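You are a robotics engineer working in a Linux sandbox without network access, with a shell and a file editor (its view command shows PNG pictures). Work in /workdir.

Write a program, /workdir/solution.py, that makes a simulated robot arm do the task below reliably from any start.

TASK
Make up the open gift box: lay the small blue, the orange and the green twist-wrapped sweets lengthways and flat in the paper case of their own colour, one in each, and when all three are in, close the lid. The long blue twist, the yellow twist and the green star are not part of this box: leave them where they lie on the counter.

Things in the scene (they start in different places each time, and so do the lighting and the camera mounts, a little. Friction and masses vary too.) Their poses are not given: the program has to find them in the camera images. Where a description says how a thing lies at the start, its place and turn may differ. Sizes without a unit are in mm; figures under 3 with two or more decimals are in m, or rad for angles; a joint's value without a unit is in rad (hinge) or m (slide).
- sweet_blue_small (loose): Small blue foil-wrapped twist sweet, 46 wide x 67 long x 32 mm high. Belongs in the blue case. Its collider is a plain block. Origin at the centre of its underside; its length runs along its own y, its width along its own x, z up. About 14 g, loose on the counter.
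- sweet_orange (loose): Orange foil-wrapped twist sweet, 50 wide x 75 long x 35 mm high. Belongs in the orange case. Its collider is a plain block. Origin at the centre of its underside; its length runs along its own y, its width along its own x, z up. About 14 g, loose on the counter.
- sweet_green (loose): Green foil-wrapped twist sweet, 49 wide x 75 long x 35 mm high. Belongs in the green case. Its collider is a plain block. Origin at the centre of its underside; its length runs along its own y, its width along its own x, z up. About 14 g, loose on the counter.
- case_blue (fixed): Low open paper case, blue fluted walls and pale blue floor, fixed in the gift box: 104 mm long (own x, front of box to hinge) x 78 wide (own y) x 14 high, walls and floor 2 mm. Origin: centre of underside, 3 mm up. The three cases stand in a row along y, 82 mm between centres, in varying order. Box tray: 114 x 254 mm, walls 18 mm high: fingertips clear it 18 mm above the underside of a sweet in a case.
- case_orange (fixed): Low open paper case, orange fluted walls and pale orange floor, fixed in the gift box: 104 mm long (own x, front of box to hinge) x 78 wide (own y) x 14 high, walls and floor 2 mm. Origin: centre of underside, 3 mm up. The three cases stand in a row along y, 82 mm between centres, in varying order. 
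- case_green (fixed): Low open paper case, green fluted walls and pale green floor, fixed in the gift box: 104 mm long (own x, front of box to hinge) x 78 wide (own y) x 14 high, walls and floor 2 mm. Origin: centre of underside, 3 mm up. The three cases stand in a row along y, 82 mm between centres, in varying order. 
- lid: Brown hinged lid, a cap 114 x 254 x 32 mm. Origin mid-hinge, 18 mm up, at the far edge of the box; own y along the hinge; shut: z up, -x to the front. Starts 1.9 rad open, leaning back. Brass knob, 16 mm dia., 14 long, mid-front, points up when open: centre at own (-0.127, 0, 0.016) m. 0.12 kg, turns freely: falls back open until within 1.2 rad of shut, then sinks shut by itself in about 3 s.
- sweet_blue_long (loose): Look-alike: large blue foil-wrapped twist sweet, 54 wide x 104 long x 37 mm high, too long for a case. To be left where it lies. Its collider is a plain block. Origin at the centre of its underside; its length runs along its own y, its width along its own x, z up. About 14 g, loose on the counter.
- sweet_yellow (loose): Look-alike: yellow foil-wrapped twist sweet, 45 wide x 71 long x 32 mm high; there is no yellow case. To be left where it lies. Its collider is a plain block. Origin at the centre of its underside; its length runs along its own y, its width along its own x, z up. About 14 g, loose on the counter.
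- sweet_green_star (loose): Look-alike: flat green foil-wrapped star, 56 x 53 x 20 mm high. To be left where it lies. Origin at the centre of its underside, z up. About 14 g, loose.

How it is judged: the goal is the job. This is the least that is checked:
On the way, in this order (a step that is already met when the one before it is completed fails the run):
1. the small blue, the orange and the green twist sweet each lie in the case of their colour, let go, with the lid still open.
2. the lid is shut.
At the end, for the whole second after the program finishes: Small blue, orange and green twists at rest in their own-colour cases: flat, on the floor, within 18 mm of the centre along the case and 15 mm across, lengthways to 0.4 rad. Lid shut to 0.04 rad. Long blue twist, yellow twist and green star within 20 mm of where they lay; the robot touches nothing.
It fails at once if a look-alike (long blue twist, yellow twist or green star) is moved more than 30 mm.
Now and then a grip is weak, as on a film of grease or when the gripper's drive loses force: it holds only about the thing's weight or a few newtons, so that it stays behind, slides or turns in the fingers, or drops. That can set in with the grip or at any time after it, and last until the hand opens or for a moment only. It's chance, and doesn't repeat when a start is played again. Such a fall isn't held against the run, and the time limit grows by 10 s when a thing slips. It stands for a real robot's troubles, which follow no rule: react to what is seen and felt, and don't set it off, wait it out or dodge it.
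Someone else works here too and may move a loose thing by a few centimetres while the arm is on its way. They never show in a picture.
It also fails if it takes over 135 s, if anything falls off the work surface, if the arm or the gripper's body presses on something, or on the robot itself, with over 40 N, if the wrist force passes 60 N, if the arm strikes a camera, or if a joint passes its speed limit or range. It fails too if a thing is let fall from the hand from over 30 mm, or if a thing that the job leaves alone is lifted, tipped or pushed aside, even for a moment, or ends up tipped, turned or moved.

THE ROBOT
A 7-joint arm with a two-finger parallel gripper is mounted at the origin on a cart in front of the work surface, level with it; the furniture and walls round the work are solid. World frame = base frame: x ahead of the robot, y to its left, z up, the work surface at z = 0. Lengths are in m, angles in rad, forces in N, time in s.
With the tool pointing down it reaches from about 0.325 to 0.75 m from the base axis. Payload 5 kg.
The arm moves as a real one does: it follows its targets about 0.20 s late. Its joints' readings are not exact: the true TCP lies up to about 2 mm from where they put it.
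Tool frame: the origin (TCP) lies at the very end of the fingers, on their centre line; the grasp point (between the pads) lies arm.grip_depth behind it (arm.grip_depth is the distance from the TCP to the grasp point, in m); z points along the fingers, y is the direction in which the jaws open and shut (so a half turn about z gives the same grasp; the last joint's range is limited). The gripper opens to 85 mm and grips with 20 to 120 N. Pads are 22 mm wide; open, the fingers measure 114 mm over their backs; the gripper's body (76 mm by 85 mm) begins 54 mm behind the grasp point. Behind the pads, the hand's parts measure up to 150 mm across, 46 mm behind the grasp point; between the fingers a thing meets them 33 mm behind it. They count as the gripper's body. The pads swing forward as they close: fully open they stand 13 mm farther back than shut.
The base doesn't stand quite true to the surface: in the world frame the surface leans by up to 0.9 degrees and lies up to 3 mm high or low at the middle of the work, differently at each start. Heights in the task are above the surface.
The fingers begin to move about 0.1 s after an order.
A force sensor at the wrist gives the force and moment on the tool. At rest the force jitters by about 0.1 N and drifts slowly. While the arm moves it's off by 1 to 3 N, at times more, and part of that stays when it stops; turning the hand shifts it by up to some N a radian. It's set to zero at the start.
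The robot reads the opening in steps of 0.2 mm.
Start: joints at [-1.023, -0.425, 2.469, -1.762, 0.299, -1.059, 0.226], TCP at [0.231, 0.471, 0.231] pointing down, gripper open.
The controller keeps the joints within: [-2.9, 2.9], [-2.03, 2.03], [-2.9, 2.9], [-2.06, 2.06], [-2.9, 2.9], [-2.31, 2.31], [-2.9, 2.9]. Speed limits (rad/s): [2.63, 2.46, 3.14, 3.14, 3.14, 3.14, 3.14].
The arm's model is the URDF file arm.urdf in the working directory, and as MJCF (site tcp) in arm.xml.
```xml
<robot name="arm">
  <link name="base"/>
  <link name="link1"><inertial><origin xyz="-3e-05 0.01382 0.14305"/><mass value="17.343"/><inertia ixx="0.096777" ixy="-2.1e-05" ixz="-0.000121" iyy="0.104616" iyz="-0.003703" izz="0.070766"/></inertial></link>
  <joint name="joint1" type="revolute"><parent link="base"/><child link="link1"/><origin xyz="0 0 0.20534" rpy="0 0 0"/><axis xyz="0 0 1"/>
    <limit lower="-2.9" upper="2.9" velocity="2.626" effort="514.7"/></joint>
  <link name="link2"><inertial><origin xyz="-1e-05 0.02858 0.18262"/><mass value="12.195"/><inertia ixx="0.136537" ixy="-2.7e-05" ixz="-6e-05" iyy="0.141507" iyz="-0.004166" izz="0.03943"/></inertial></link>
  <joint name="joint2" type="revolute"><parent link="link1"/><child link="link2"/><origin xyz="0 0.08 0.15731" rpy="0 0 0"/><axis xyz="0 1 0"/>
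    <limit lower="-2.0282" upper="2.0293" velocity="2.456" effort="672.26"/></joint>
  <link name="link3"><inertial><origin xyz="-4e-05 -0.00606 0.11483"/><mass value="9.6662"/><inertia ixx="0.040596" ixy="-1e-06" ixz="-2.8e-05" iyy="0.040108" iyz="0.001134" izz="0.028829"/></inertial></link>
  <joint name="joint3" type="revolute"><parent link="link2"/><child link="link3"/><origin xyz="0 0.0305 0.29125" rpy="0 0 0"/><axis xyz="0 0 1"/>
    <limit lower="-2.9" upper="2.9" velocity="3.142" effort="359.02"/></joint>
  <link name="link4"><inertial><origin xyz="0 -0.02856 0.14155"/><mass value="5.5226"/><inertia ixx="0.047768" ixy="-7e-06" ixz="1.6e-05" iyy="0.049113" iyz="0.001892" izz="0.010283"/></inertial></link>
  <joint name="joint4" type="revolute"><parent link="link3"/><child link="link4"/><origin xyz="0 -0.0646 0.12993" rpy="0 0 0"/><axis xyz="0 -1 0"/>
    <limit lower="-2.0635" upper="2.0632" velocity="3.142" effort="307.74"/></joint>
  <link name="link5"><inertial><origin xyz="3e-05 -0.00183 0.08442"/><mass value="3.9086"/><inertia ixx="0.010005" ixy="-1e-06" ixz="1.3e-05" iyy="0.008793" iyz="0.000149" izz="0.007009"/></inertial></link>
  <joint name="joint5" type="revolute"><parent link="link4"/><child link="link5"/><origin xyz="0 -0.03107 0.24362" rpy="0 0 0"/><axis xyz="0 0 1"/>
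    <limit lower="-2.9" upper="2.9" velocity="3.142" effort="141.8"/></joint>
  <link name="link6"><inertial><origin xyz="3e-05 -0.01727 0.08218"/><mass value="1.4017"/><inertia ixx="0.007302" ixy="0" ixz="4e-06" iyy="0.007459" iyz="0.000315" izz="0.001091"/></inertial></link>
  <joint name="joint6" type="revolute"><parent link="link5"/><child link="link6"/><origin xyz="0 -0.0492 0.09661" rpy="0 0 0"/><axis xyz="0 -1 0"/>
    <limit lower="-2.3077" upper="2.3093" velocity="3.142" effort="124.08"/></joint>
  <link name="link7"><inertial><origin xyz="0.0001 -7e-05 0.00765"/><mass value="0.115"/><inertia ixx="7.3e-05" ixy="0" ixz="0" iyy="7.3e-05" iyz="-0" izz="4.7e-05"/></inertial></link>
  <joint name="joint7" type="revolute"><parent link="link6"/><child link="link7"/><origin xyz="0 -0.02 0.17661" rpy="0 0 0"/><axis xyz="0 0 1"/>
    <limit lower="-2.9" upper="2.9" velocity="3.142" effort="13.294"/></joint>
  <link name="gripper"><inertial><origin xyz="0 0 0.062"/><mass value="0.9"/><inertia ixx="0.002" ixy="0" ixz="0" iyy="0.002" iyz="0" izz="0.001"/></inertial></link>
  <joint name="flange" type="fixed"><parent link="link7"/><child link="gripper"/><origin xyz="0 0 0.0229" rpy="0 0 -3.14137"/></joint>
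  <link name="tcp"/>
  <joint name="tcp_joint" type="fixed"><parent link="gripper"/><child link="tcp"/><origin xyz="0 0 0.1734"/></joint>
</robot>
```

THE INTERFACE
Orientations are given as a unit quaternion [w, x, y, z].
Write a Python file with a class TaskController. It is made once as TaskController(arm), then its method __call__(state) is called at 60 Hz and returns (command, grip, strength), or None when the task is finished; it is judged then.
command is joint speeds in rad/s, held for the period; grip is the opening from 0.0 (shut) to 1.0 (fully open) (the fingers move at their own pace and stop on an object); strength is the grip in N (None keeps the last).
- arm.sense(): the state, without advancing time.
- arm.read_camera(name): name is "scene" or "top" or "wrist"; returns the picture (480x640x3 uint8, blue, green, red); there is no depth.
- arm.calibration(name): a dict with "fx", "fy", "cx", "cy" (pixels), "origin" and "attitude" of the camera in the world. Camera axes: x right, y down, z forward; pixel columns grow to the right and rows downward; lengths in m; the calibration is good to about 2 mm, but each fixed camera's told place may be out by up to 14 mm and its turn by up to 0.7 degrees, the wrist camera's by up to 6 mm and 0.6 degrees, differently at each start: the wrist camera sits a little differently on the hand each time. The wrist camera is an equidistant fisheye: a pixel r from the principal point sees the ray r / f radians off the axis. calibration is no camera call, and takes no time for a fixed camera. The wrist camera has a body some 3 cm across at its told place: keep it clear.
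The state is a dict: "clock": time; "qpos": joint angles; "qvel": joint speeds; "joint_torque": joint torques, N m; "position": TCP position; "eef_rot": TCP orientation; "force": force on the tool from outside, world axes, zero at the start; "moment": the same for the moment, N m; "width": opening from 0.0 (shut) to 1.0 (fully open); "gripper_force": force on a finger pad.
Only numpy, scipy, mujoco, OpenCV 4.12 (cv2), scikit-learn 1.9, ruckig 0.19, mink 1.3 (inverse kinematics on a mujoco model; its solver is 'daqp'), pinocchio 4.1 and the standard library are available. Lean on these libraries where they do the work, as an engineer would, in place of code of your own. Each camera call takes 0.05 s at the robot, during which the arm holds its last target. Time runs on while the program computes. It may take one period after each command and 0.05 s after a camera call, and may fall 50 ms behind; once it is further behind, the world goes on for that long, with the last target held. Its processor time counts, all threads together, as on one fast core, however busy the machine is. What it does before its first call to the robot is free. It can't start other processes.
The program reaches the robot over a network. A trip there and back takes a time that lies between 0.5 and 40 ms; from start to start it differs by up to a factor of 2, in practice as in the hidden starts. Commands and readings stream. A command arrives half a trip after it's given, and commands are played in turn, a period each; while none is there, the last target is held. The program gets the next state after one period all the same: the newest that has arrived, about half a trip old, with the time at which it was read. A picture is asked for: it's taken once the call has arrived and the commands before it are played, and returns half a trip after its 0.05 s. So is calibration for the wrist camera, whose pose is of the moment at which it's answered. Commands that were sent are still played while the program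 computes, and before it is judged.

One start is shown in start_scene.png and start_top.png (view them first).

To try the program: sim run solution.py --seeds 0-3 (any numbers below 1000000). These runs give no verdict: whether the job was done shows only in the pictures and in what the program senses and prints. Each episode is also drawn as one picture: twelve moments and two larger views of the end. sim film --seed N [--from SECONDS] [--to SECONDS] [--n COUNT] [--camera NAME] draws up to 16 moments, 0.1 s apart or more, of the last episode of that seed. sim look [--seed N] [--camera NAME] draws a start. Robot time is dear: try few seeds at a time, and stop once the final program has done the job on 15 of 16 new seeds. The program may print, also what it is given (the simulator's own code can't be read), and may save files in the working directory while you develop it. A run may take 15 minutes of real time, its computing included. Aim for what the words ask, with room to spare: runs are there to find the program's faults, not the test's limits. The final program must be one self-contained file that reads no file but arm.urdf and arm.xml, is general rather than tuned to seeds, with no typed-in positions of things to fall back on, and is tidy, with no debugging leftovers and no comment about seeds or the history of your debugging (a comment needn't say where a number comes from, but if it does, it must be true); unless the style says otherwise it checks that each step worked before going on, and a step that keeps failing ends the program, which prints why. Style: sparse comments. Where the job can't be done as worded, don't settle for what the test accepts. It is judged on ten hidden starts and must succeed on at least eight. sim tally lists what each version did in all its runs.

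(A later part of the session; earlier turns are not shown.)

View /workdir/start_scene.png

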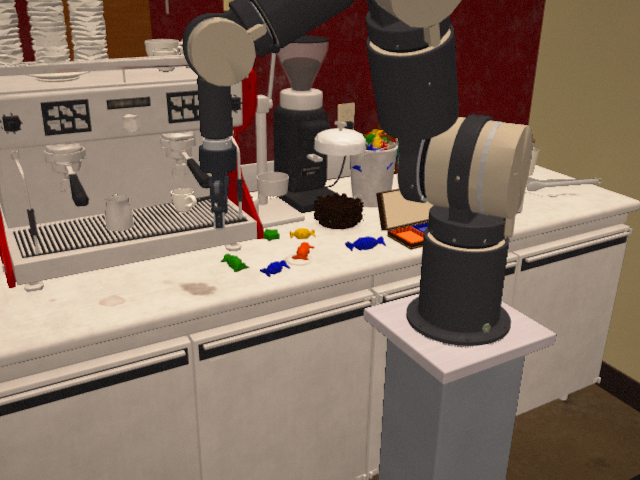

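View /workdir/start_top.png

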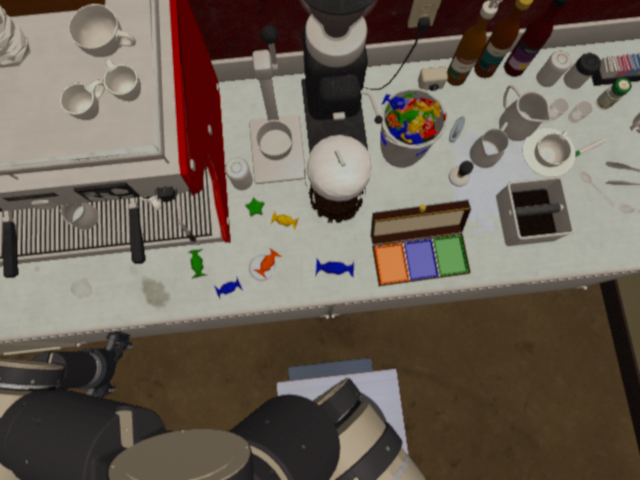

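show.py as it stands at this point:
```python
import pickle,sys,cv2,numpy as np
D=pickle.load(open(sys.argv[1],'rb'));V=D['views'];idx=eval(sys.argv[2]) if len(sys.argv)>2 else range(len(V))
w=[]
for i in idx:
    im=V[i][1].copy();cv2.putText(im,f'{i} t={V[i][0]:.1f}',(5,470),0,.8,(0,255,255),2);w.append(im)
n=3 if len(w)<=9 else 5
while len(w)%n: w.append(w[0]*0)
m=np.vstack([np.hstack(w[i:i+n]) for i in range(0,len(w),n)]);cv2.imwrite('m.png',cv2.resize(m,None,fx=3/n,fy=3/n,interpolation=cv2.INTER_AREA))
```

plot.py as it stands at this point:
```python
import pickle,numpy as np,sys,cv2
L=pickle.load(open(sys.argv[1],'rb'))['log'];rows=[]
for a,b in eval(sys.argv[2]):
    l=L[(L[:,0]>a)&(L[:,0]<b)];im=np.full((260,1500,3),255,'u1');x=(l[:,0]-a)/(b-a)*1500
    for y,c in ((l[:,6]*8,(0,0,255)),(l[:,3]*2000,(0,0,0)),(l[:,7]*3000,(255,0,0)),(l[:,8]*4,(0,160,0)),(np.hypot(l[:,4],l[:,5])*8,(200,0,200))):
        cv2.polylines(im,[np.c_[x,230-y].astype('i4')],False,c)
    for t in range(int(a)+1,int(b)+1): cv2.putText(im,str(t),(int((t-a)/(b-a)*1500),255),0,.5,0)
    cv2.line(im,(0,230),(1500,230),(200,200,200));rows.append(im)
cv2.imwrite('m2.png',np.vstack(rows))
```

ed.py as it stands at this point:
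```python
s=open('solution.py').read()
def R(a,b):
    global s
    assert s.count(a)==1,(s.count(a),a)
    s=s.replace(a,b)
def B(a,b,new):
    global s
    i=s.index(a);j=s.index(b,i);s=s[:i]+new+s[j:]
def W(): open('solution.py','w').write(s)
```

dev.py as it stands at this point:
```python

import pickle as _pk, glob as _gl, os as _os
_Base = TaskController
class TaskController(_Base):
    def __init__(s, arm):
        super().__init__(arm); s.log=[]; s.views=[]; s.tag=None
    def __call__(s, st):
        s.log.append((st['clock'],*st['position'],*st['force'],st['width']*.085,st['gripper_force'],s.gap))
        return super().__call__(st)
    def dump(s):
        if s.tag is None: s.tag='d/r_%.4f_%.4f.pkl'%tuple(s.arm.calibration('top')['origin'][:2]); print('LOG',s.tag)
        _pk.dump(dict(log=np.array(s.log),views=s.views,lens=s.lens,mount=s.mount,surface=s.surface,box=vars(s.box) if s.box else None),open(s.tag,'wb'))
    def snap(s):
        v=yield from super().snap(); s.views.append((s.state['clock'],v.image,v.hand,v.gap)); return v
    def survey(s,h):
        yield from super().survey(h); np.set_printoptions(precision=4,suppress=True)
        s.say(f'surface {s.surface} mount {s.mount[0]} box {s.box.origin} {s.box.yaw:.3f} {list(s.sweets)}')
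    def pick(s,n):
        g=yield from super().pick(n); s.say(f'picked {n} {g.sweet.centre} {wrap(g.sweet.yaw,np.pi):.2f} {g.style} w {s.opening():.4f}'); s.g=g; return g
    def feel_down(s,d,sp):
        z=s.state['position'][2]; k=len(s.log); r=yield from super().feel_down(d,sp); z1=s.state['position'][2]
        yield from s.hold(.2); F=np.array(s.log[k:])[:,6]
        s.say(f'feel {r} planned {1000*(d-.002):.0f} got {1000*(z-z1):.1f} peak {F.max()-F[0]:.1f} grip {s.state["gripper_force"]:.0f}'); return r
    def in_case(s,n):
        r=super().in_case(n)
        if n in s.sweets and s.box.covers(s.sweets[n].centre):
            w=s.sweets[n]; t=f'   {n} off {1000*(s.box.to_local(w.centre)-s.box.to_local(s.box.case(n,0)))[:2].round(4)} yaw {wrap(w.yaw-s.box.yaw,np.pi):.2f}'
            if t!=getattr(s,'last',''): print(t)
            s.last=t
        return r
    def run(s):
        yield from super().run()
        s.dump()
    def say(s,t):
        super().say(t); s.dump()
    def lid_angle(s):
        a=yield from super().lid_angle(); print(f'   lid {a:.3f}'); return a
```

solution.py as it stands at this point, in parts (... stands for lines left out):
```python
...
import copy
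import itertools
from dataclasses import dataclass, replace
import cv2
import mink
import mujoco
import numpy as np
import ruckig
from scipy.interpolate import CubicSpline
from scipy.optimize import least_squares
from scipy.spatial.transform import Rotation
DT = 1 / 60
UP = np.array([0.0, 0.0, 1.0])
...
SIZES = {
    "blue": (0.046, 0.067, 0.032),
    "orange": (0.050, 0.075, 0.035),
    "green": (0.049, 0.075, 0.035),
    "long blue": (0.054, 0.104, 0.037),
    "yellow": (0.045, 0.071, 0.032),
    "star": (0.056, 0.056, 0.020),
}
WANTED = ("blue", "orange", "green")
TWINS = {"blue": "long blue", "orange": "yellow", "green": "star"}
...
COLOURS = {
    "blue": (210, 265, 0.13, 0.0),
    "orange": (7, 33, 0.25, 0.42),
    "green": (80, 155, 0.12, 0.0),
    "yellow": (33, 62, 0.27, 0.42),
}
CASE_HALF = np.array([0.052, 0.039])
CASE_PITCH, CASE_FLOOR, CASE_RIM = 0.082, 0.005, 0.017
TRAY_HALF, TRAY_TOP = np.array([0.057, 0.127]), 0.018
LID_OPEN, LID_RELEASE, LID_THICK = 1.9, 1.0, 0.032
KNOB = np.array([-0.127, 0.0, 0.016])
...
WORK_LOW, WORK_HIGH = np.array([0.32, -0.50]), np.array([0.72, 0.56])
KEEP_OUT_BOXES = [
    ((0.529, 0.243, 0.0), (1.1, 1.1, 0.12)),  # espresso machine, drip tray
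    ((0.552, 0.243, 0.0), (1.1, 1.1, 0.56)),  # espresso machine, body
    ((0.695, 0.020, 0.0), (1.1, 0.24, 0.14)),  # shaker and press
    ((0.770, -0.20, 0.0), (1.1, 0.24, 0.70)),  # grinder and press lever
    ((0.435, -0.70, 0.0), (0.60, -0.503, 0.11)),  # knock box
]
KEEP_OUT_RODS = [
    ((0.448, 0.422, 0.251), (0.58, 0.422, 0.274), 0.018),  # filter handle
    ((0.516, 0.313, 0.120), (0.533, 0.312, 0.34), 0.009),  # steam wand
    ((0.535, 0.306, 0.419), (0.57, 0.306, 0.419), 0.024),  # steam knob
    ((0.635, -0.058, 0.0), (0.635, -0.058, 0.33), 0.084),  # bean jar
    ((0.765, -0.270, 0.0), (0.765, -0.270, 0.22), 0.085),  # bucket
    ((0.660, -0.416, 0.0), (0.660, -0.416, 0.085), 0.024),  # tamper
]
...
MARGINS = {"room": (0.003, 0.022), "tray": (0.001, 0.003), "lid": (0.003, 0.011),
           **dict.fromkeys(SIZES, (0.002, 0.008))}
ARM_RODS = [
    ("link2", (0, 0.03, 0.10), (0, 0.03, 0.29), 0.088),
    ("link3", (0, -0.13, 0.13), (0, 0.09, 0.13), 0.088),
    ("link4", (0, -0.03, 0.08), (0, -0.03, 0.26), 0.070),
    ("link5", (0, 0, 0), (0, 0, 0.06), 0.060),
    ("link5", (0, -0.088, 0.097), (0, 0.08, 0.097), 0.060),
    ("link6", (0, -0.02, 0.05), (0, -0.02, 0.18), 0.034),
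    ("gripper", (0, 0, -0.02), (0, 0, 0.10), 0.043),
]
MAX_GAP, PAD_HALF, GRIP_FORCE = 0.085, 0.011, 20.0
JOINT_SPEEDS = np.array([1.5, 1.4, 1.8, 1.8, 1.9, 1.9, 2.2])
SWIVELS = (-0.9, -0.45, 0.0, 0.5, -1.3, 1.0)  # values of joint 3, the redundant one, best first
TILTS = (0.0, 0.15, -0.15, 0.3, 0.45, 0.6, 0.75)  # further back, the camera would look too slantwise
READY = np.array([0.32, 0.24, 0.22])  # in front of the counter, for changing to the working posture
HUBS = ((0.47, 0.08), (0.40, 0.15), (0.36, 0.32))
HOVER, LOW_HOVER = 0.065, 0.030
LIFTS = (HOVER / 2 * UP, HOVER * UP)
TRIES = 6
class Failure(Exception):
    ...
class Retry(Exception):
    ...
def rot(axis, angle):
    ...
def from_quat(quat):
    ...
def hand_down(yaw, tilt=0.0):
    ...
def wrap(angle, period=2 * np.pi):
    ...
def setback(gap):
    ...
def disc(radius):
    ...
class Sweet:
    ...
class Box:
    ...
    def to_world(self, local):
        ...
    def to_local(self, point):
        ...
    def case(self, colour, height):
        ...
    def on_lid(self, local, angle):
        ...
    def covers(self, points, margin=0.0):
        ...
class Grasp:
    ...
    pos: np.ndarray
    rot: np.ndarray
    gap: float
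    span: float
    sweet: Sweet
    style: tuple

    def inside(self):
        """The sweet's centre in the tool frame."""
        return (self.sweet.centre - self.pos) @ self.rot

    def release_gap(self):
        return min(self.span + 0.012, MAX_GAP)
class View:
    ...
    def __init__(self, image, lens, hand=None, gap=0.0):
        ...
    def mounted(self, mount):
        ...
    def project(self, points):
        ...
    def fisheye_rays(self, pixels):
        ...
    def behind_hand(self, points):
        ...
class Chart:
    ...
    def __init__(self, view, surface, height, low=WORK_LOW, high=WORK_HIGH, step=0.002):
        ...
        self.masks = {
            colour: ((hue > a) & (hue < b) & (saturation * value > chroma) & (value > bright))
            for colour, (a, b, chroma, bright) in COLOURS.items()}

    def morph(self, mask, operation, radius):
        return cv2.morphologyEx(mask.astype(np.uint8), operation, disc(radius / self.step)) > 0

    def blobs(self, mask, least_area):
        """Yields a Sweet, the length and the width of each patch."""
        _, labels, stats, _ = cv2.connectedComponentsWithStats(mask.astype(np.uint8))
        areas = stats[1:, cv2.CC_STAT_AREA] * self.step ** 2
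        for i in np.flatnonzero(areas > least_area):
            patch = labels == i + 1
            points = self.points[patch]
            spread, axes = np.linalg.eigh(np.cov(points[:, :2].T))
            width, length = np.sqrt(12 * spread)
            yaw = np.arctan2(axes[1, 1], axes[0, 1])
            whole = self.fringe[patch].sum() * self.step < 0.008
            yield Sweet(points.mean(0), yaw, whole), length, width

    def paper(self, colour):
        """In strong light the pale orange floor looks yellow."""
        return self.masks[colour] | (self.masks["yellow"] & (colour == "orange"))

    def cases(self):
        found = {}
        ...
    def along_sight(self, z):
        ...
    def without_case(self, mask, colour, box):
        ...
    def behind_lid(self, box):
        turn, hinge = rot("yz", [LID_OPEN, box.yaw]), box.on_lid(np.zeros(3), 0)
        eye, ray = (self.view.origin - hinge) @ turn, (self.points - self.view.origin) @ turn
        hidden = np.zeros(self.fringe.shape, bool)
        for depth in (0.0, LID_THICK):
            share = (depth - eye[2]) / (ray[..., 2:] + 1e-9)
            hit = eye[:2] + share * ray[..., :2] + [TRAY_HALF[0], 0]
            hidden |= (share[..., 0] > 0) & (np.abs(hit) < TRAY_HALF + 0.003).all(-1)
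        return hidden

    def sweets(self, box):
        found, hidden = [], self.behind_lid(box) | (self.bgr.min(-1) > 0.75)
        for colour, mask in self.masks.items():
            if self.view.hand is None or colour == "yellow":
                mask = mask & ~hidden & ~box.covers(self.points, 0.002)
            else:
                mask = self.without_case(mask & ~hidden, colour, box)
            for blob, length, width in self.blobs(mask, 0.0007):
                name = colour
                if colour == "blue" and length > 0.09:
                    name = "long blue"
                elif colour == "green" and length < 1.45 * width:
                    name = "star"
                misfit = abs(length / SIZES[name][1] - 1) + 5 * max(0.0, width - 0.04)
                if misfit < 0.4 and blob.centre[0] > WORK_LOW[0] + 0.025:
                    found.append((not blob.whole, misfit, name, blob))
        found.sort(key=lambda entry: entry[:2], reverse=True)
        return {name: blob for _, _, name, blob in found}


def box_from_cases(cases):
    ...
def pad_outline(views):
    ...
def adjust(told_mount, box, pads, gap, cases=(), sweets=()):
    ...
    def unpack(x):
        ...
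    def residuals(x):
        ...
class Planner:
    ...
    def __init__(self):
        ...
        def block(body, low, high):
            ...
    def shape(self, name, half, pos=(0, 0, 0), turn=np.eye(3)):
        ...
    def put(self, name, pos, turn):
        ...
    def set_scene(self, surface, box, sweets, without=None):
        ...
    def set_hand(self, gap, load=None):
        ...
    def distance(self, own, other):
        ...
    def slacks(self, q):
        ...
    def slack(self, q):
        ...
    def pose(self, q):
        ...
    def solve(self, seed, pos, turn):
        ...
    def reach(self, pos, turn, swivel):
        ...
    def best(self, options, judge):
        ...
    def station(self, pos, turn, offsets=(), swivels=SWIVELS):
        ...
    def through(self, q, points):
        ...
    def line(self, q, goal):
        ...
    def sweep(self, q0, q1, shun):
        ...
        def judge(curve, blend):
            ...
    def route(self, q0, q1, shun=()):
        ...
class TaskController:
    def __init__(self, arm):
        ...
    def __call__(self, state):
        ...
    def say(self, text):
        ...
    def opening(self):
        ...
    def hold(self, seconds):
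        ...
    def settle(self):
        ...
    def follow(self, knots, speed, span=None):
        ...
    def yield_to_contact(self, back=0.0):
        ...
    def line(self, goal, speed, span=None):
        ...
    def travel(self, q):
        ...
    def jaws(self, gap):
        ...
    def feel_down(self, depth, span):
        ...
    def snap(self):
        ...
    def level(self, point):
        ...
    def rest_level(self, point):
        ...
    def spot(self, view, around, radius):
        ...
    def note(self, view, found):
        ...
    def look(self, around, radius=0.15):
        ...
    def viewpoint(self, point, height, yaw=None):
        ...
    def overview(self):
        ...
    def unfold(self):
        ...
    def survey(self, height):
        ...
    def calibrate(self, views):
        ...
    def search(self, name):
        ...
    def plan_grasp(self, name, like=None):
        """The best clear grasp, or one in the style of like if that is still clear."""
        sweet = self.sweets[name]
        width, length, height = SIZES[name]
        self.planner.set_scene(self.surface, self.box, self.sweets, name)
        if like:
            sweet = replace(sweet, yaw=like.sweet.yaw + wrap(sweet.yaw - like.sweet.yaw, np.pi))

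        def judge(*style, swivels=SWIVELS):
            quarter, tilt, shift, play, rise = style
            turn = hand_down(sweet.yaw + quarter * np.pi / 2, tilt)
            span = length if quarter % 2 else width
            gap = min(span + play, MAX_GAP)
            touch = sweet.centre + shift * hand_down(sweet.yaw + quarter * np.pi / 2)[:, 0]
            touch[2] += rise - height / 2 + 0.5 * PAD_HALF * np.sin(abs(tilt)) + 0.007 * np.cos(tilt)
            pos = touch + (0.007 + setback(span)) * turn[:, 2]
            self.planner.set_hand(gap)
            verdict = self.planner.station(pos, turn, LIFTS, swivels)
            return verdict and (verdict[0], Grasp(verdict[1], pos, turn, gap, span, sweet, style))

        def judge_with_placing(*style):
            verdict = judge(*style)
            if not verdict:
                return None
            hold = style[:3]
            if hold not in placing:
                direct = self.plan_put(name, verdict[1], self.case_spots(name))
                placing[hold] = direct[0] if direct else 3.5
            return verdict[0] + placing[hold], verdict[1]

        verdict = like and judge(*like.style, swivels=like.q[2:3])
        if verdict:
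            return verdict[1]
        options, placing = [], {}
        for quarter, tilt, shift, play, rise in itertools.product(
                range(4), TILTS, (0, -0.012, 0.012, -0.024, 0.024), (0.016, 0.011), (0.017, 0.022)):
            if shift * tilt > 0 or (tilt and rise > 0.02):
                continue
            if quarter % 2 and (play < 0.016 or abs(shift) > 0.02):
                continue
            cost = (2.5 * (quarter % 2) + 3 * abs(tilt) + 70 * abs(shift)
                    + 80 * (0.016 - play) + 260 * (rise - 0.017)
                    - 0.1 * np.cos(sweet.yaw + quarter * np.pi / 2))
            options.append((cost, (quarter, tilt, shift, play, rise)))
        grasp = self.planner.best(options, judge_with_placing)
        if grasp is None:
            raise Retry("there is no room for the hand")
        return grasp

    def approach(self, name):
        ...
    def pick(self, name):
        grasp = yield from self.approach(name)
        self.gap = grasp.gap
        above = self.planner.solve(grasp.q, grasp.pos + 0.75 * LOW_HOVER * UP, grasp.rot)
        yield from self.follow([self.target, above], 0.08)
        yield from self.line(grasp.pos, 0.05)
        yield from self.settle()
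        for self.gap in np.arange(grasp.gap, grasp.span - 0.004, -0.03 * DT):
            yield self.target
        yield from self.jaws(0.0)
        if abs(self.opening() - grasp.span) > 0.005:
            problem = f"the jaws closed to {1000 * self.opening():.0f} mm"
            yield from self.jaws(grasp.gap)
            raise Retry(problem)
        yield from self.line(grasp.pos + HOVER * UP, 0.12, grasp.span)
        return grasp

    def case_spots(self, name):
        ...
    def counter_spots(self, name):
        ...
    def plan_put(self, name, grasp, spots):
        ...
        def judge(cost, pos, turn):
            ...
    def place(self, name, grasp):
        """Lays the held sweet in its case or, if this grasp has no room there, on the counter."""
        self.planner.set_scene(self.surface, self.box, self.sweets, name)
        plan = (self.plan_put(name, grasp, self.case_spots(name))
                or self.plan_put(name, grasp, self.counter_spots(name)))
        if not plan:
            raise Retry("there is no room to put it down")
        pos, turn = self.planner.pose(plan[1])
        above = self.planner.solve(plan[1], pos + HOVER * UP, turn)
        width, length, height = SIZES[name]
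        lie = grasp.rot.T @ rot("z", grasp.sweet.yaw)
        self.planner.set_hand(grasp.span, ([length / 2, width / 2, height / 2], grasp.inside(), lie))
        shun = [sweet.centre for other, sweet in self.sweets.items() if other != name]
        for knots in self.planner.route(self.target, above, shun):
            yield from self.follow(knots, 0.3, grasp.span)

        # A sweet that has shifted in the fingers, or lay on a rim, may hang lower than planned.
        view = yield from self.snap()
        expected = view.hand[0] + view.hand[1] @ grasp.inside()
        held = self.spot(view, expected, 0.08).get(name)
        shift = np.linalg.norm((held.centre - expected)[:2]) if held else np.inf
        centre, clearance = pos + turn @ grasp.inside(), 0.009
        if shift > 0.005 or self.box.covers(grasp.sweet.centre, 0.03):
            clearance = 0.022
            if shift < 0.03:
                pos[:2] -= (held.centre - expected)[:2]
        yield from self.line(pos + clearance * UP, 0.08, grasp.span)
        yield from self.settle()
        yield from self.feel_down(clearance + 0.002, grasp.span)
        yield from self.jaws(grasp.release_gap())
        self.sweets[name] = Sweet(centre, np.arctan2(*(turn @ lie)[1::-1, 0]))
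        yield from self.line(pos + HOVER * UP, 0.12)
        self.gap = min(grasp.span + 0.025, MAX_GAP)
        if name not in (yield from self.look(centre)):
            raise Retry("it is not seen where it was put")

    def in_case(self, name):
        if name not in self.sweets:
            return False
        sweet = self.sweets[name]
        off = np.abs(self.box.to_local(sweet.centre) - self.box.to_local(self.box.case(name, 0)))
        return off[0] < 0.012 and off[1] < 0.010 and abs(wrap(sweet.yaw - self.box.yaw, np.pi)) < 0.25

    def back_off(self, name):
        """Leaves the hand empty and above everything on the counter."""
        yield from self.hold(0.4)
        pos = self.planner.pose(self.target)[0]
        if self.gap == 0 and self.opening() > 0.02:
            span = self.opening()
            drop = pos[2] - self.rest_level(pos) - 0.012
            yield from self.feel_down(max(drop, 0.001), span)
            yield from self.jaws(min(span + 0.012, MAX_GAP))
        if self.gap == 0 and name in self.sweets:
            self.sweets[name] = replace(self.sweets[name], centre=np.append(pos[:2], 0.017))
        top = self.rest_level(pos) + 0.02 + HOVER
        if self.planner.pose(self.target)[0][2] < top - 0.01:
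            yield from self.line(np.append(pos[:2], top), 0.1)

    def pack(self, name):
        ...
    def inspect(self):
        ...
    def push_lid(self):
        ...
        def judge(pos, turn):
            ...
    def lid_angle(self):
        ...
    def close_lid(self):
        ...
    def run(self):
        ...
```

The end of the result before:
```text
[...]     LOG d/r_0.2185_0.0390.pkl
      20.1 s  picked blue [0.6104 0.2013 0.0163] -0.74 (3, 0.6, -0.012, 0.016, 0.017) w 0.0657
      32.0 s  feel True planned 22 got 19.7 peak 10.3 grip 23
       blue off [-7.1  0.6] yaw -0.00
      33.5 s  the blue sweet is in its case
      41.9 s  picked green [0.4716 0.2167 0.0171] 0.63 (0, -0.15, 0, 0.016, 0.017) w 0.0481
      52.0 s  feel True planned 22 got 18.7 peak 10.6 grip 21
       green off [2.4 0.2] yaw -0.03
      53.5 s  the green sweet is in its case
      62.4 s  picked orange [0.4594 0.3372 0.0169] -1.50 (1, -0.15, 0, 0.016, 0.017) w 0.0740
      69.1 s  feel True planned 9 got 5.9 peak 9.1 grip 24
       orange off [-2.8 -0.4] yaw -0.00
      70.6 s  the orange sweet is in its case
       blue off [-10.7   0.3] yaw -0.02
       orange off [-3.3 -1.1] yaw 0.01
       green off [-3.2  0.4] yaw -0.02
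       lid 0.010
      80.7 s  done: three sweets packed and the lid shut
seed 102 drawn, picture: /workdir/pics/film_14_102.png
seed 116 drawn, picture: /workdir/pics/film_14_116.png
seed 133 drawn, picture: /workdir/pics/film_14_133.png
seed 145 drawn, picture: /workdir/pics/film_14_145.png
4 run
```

```bash
cd /workdir; python show.py d/r_0.2536* '[6,7,8,10,11,12,15,16,17]'; cp m.png m3.png; python plot.py d/r_0.2536* '[(16,26),(31,42)]'; python show.py d/r_0.2412* '[9,10,11,12,14,15,16,17,18]'
```

View /workdir/m3.png

View /workdir/m.png

View /workdir/m2.png

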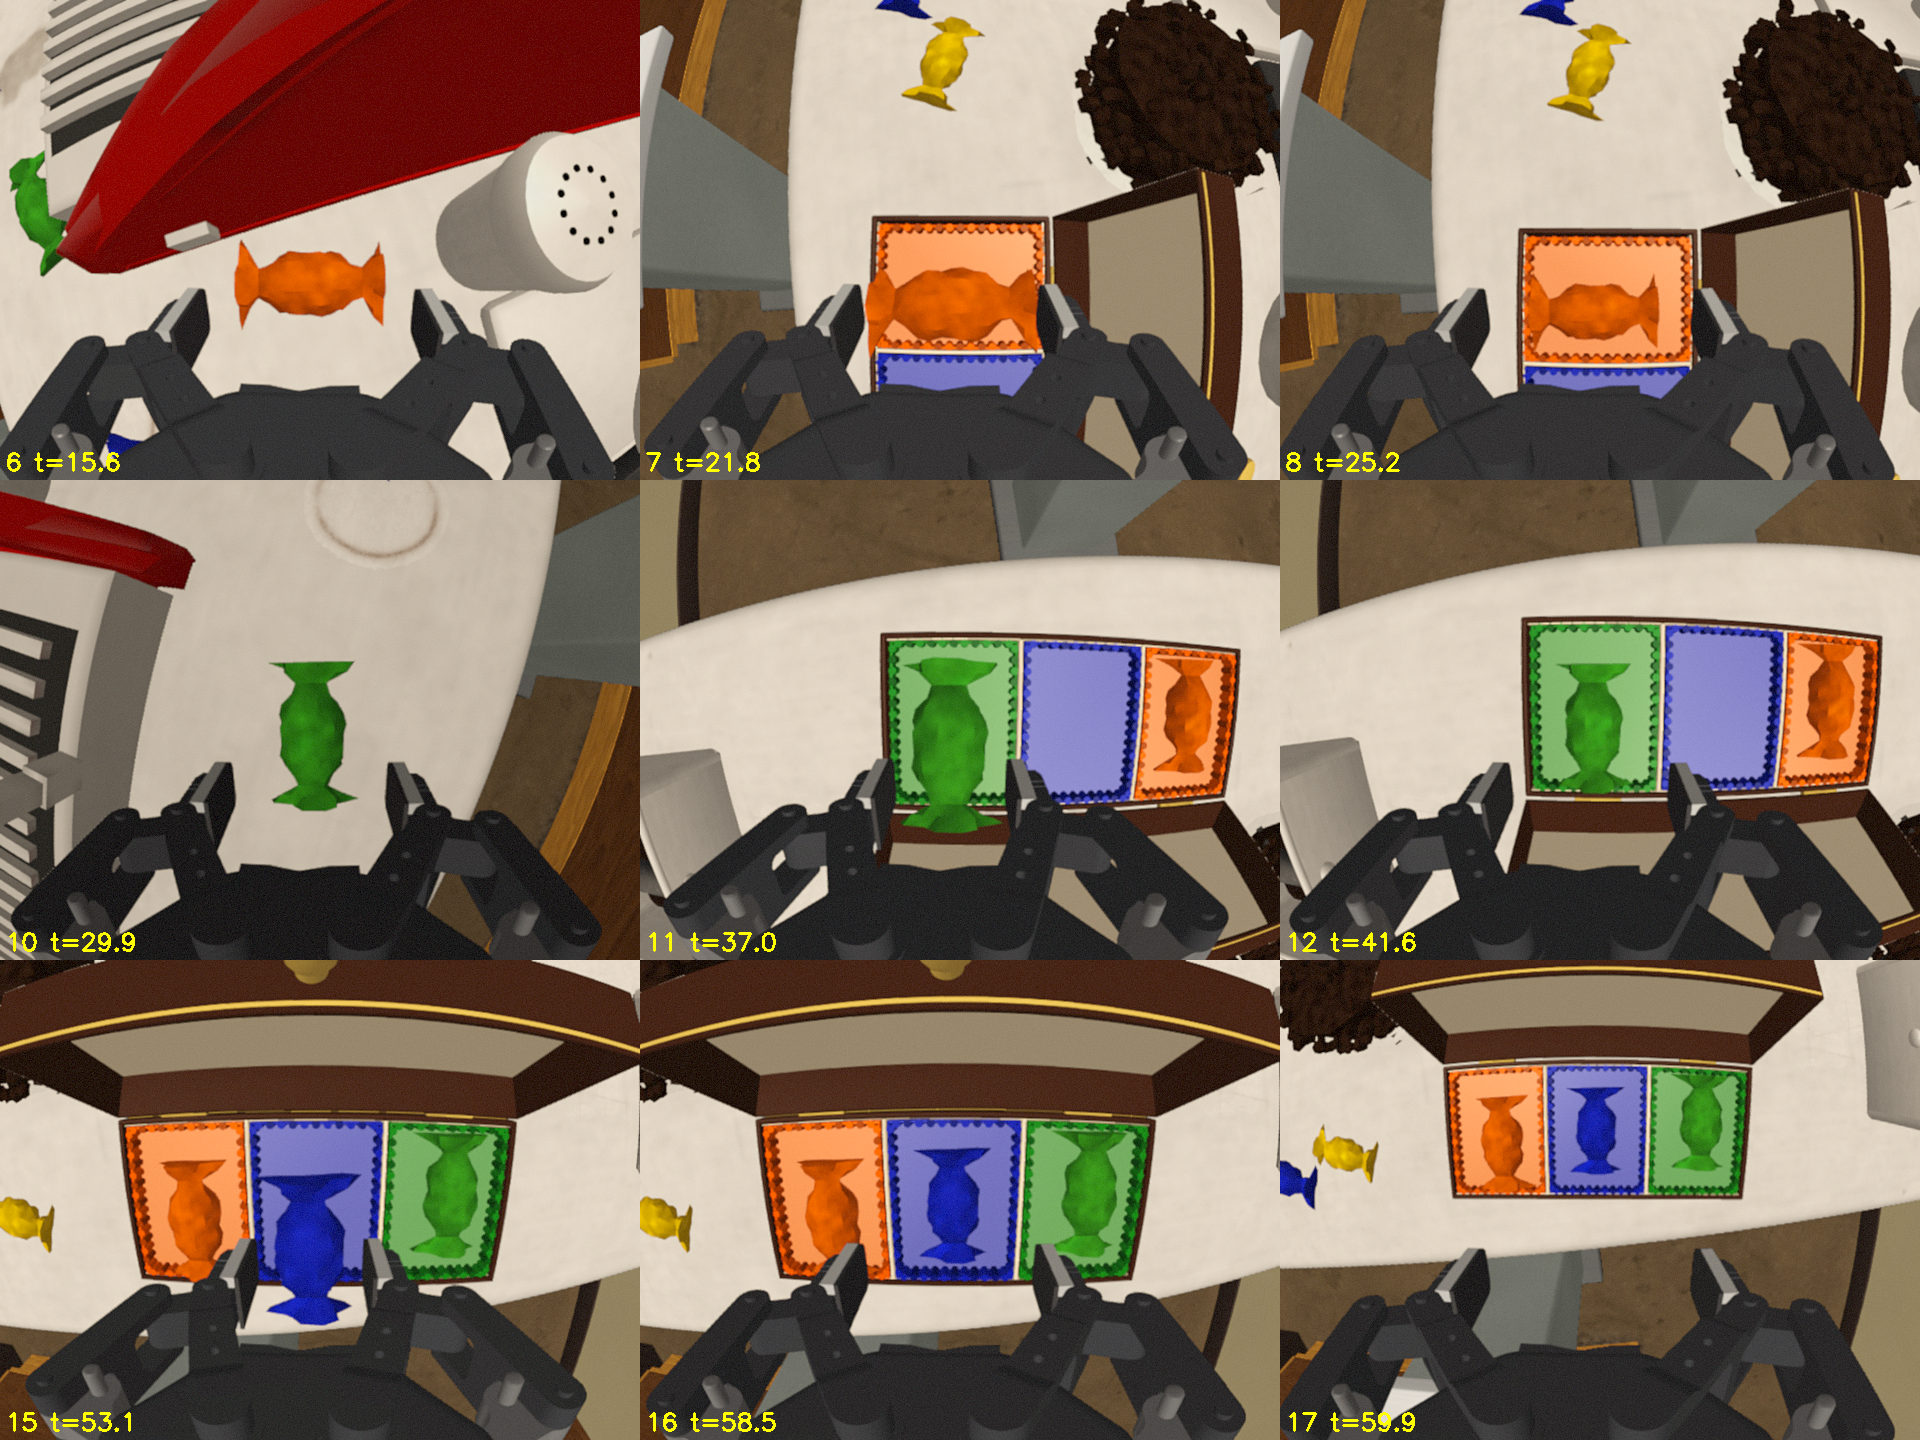

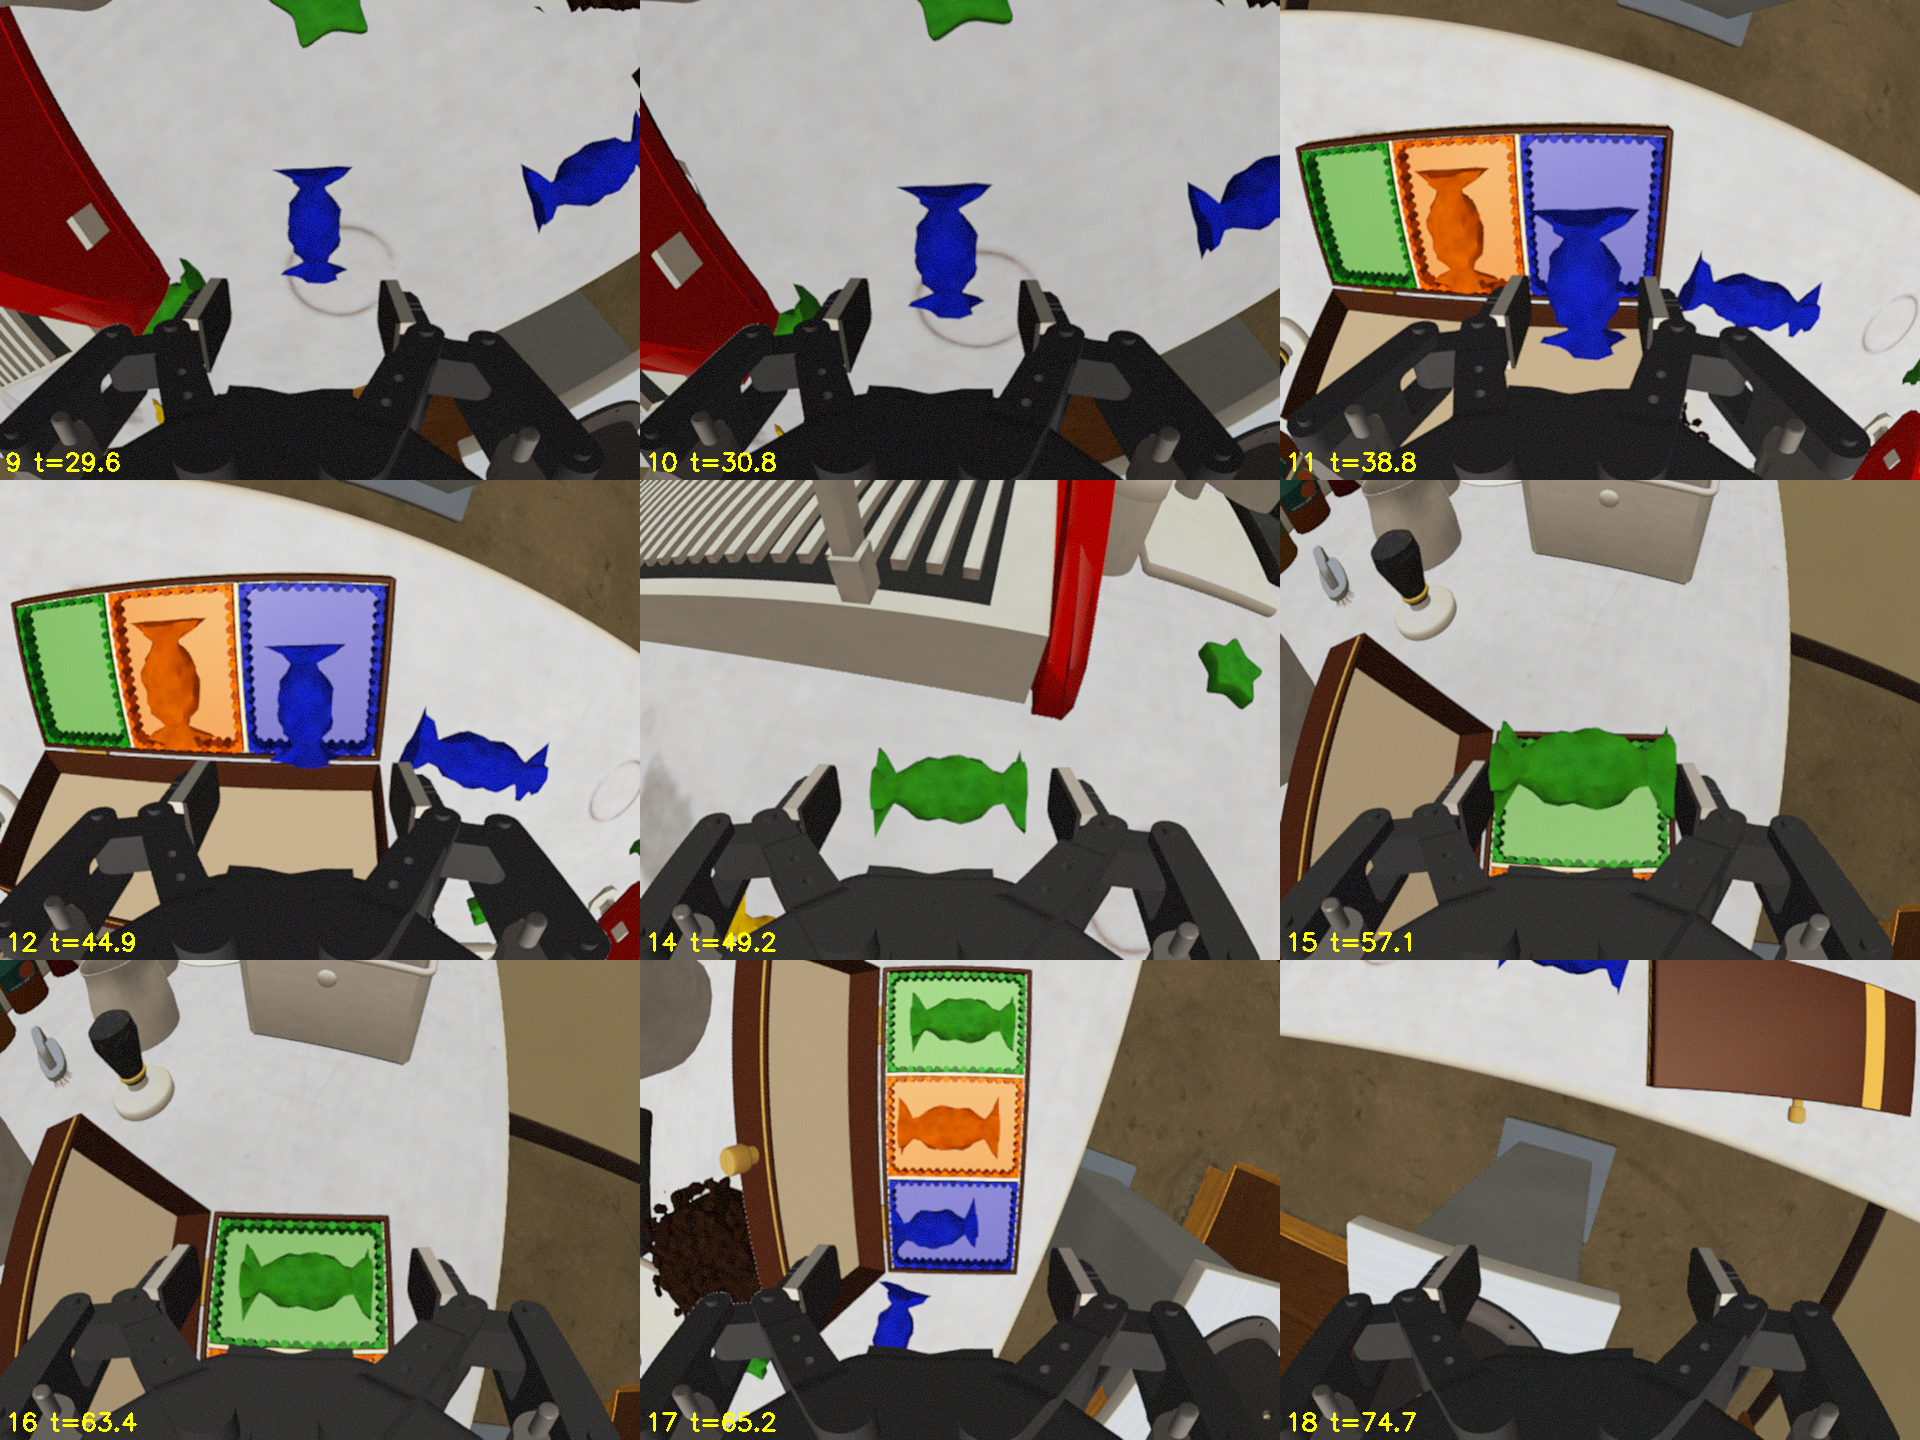

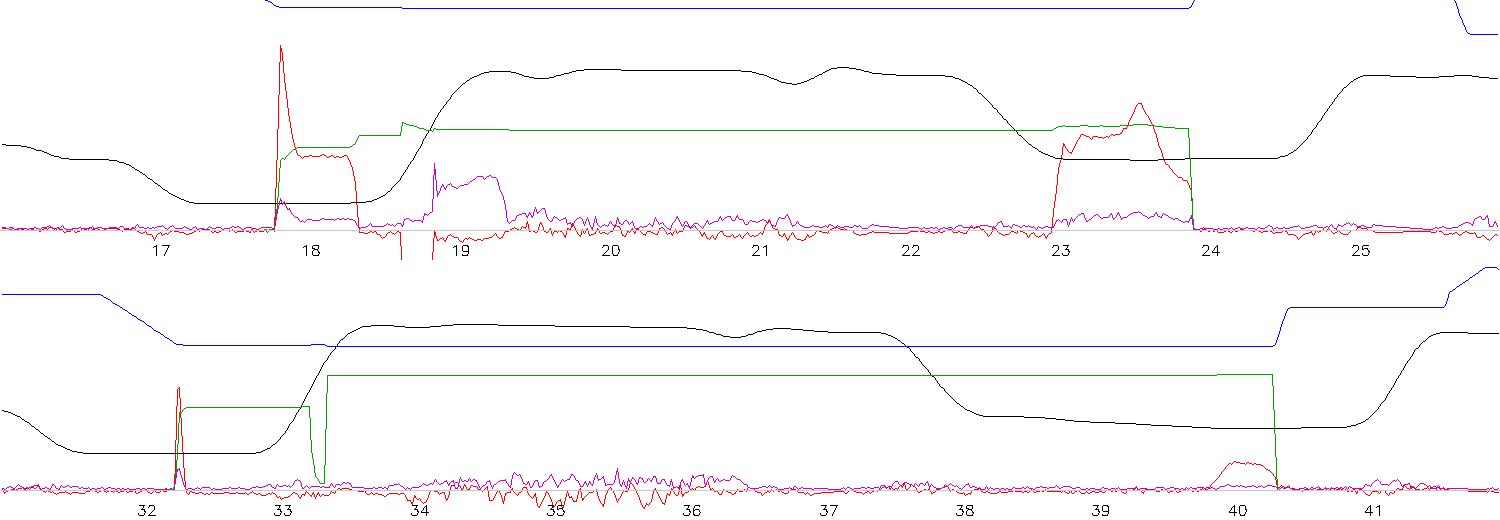

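```bash
cd /workdir; python - <<'E'
from ed import *
R("hidden |= (share[..., 0] > 0) & (np.abs","hidden |= (np.abs(share[..., 0] - 0.5) < 0.5) & (np.abs")
R('''            whole = self.fringe[patch].sum() * self.step < 0.008
            yield Sweet(points.mean(0), yaw, whole), length, width
''','''            whole = self.fringe[patch].sum() * self.step < 0.008
            centre = points.mean(0)
            if box and box.covers(centre, 0.02):
                # A case's walls hide the ends of a sweet, so go by its thick body.
                depth = cv2.distanceTransform(patch.astype(np.uint8), cv2.DIST_L2, cv2.DIST_MASK_PRECISE)
                weights = np.maximum(0.0, depth[patch] - 0.7 * depth.max())
                centre = np.average(points, axis=0, weights=weights)
            yield Sweet(centre, yaw, whole), length, width
''')
R("def blobs(self, mask, least_area):","def blobs(self, mask, least_area, box=None):")
R("self.blobs(mask, 0.0007)","self.blobs(mask, 0.0007, box)")
B('        # A sweet that has shifted','        yield from self.jaws(grasp.release_gap())','''        # A sweet that has shifted in the fingers, or lay on a rim, hangs low and is pressed level.
        view = yield from self.snap()
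        expected = view.hand[0] + view.hand[1] @ grasp.inside()
        held = self.spot(view, expected, 0.08).get(name)
        askew = (not held or np.hypot(*(held.centre - expected)[:2]) > 0.005
                 or self.box.covers(grasp.sweet.centre, 0.03))
        clearance, push = (0.022, 5.0) if askew else (0.009, 1.5)
        yield from self.line(pos + clearance * UP, 0.08, grasp.span)
        yield from self.settle()
        yield from self.feel_down(clearance + 0.002, grasp.span, push)
        centre = pos + turn @ grasp.inside()
''')
B('    def feel_down(','    # Seeing','''    def feel_down(self, depth, span, push):
        """Creeps down until the held sweet is felt to rest, or is gone, or the depth is reached."""
        start = self.target
        way = self.planner.line(start, self.planner.pose(start)[0] - depth * UP)[-1] - start
        free = self.state["force"][2]
        for share in np.arange(0, 1, 0.0035 * DT / depth):
            yield start + share * way
            if self.state["force"][2] > free + push:
                yield from self.yield_to_contact(-0.0006 / depth * way)
                return
            if self.opening() < span - 0.006:
                return

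''')
R("self.feel_down(max(drop, 0.001), span)","self.feel_down(max(drop, 0.001), span, 1.5)")
B('''        off = np.abs(self.box.to_local(sweet''','''    def back_off''','''        width, length, _ = SIZES[name]
        off = np.abs(self.box.to_local(sweet.centre) - self.box.to_local(self.box.case(name, 0)))
        reach = np.abs(rot("z", sweet.yaw - self.box.yaw)[:2, :2]) @ [length / 2, width / 2]
        return (off[:2] + reach < CASE_HALF - 0.004).all()

''')
R('''    def inside(self):''','''    def load(self, name):
        """Half size, place and turn of the sweet in the tool frame."""
        width, length, height = SIZES[name]
        return [length / 2, width / 2, height / 2], self.inside(), self.rot.T @ rot("z", self.sweet.yaw)

    def inside(self):''')
R('''        width, length, height = SIZES[name]
        lie = grasp.rot.T @ rot("z", grasp.sweet.yaw)
        self.planner.set_hand(grasp.span, ([length / 2, width / 2, height / 2], grasp.inside(), lie))
''','''        self.planner.set_hand(grasp.span, grasp.load(name))
''')
R("        self.sweets[name] = Sweet(centre, np.arctan2(*(turn @ lie)[1::-1, 0]))\n","        along = turn @ grasp.load(name)[2][:, 0]\n        self.sweets[name] = Sweet(centre, np.arctan2(along[1], along[0]))\n")
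R('''        yield from self.line(grasp.pos + HOVER * UP, 0.12, grasp.span)
        return grasp
''','''        aside = self.way_out(name, grasp)
        if aside.any():
            yield from self.line(grasp.pos + 0.003 * UP, 0.03, grasp.span)
            yield from self.line(grasp.pos + aside + 0.005 * UP, 0.04, grasp.span)
        yield from self.line(grasp.pos + aside + HOVER * UP, 0.12, grasp.span)
        return grasp

    def way_out(self, name, grasp):
        """The sideways move, if any, that frees the held sweet from an overhang before the lift."""
        self.planner.set_hand(grasp.span, grasp.load(name))

        def merit(aside):
            slacks = [self.planner.slack(self.planner.solve(grasp.q, grasp.pos + aside + z * UP, grasp.rot))
                      for z in (0.02, 0.04, HOVER)]
            return min(0.3, *slacks) - 8 * np.linalg.norm(aside)

        asides = [step * rot("z", k * np.pi / 4)[:, 0] for step in (0.008, 0.016) for k in range(8)]
        if self.box.covers(grasp.sweet.centre, 0.06) or merit(np.zeros(3)) > 0.1:
            return np.zeros(3)
        return max([np.zeros(3), *asides], key=merit)
''')
W()
s=open('dev.py').read()
s=s.replace("def feel_down(s,d,sp):","def feel_down(s,d,sp,pu):").replace("super().feel_down(d,sp)","super().feel_down(d,sp,pu)").replace("feel {r} ","feel ")
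s+='''    def way_out(s,n,g):
        a=super().way_out(n,g)
        if a.any(): print('   aside',a)
        return a
    def spot(s,view,around,radius):
        r=super().spot(view,around,radius)
        if radius==.08: print('   held',{k:(1000*(v.centre-around)@view.hand[1]).round(1) for k,v in r.items()})
        return r
'''
open('dev.py','w').write(s)
E
cat > t8.py <<'E'
from solution import *
import pickle,sys,glob
np.set_printoptions(precision=1,suppress=True,linewidth=150)
for f in sys.argv[1:]:
  D=pickle.load(open(f,'rb'));c=TaskController(None);c.box=box=Box(**D['box']);c.surface=D['surface'];print(f)
  for i,(t,im,hand,gap) in enumerate(D['views']):
    if i<3 or gap<.0745 and i>4 and abs(gap-.062)>.006 and gap<.07: continue
    v=View(im,D['lens'],hand,gap).mounted(D['mount']);c.sweets={}
    a=box.origin+[0,0,.022];n=c.note(v,c.spot(v,a,.2));o=[]
    for k in WANTED:
        if k in n and box.covers(c.sweets[k].centre):
            w=c.sweets[k];o.append(f'{k} {1000*(box.to_local(w.centre)-box.to_local(box.case(k,0)))[:2]} {wrap(w.yaw-box.yaw,np.pi):.2f} {c.in_case(k)}')
    if o: print('  ',i,round(t,1),round(gap,3),' | '.join(o))
E
python t8.py d/r_*
```

```text
d/r_0.2185_0.0390.pkl
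   8 33.5 0.085 blue [-9.7  0.6] 0.00 True
   12 53.5 0.074 blue [-6.5  0. ] 0.02 True | green [7.3 0.2] -0.03 True
   15 65.7 0.074 blue [-9.4  0.3] -0.01 True
   16 70.6 0.085 blue [-8.4  0.6] 0.00 True | orange [-5.2 -0.2] -0.01 True
   17 72.1 0.085 blue [-10.7   0.2] -0.02 True | orange [-4.3 -1.1] 0.01 True | green [-3.1  0.4] -0.02 True
d/r_0.2412_0.0195.pkl
   8 26.7 0.075 orange [-0.4  0.2] 0.00 True
   12 44.9 0.071 blue [19.4 -3.2] 0.01 False | orange [ 4.7 -0.6] 0.00 True
   16 63.4 0.085 green [-3.9 -1. ] -0.00 True
   17 65.2 0.085 blue [11.9 -0.7] 0.16 False | orange [ 3.9 -0.4] -0.02 True | green [-3.5 -0.1] -0.00 True
d/r_0.2437_0.0459.pkl
   8 28.0 0.071 blue [12.3 -2.1] -0.04 True
   12 43.4 0.074 blue [10.9 -2.4] -0.09 True | green [21.4 -2. ] -0.04 False
   13 45.8 0.065 green [ 5.6 -1.2] -0.01 True
   14 46.9 0.065 green [ 5.2 -1.6] -0.00 True
   16 61.4 0.074 blue [10.5 -1.7] -0.01 True | green [2.5 0.4] -0.01 True
   20 85.8 0.075 orange [11.1 -0.1] -0.04 False
   21 88.0 0.085 blue [12.9 -2. ] -0.04 True | orange [10.  0.] -0.02 False | green [7.  0.2] -0.01 True
d/r_0.2514_0.0266.pkl
   8 23.8 0.075 orange [-5.   0.3] -0.01 True
   12 38.1 0.074 orange [-2.  -5.8] 0.05 True | green [2.4 0.7] -0.01 True
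   16 52.2 0.071 blue [ 0.2 -0. ] -0.04 True
   17 53.7 0.085 blue [ 2.6 -0.1] -0.02 True | orange [ 4.1 -0.3] -0.02 True | green [5.  1.3] -0.01 True
d/r_0.2536_0.0088.pkl
   8 25.2 0.085 orange [-8.3 -6.4] 0.01 True
   12 41.6 0.073 orange [-7.2 -6.7] 0.03 True | green [ 9.7 -0.5] -0.02 True
   16 58.5 0.071 blue [-0.9  0.2] -0.00 True
   17 59.9 0.085 blue [1.  0.1] -0.03 True | orange [-7.5 -6.7] -0.00 True | green [ 9.9 -1.3] -0.02 True
d/r_0.2574_0.0312.pkl
   8 25.6 0.075 orange [0.2 0.5] 0.00 True
   12 38.2 0.071 blue [-1.3  0.8] -0.01 True | orange [0.7 4.9] -0.06 True
   16 54.8 0.074 green [-2.1  0. ] 0.00 True
   17 57.0 0.085 blue [ 2.6 -0.2] 0.01 True | orange [3.9 0.3] -0.01 True | green [ 3.2 -0.9] -0.01 True
```

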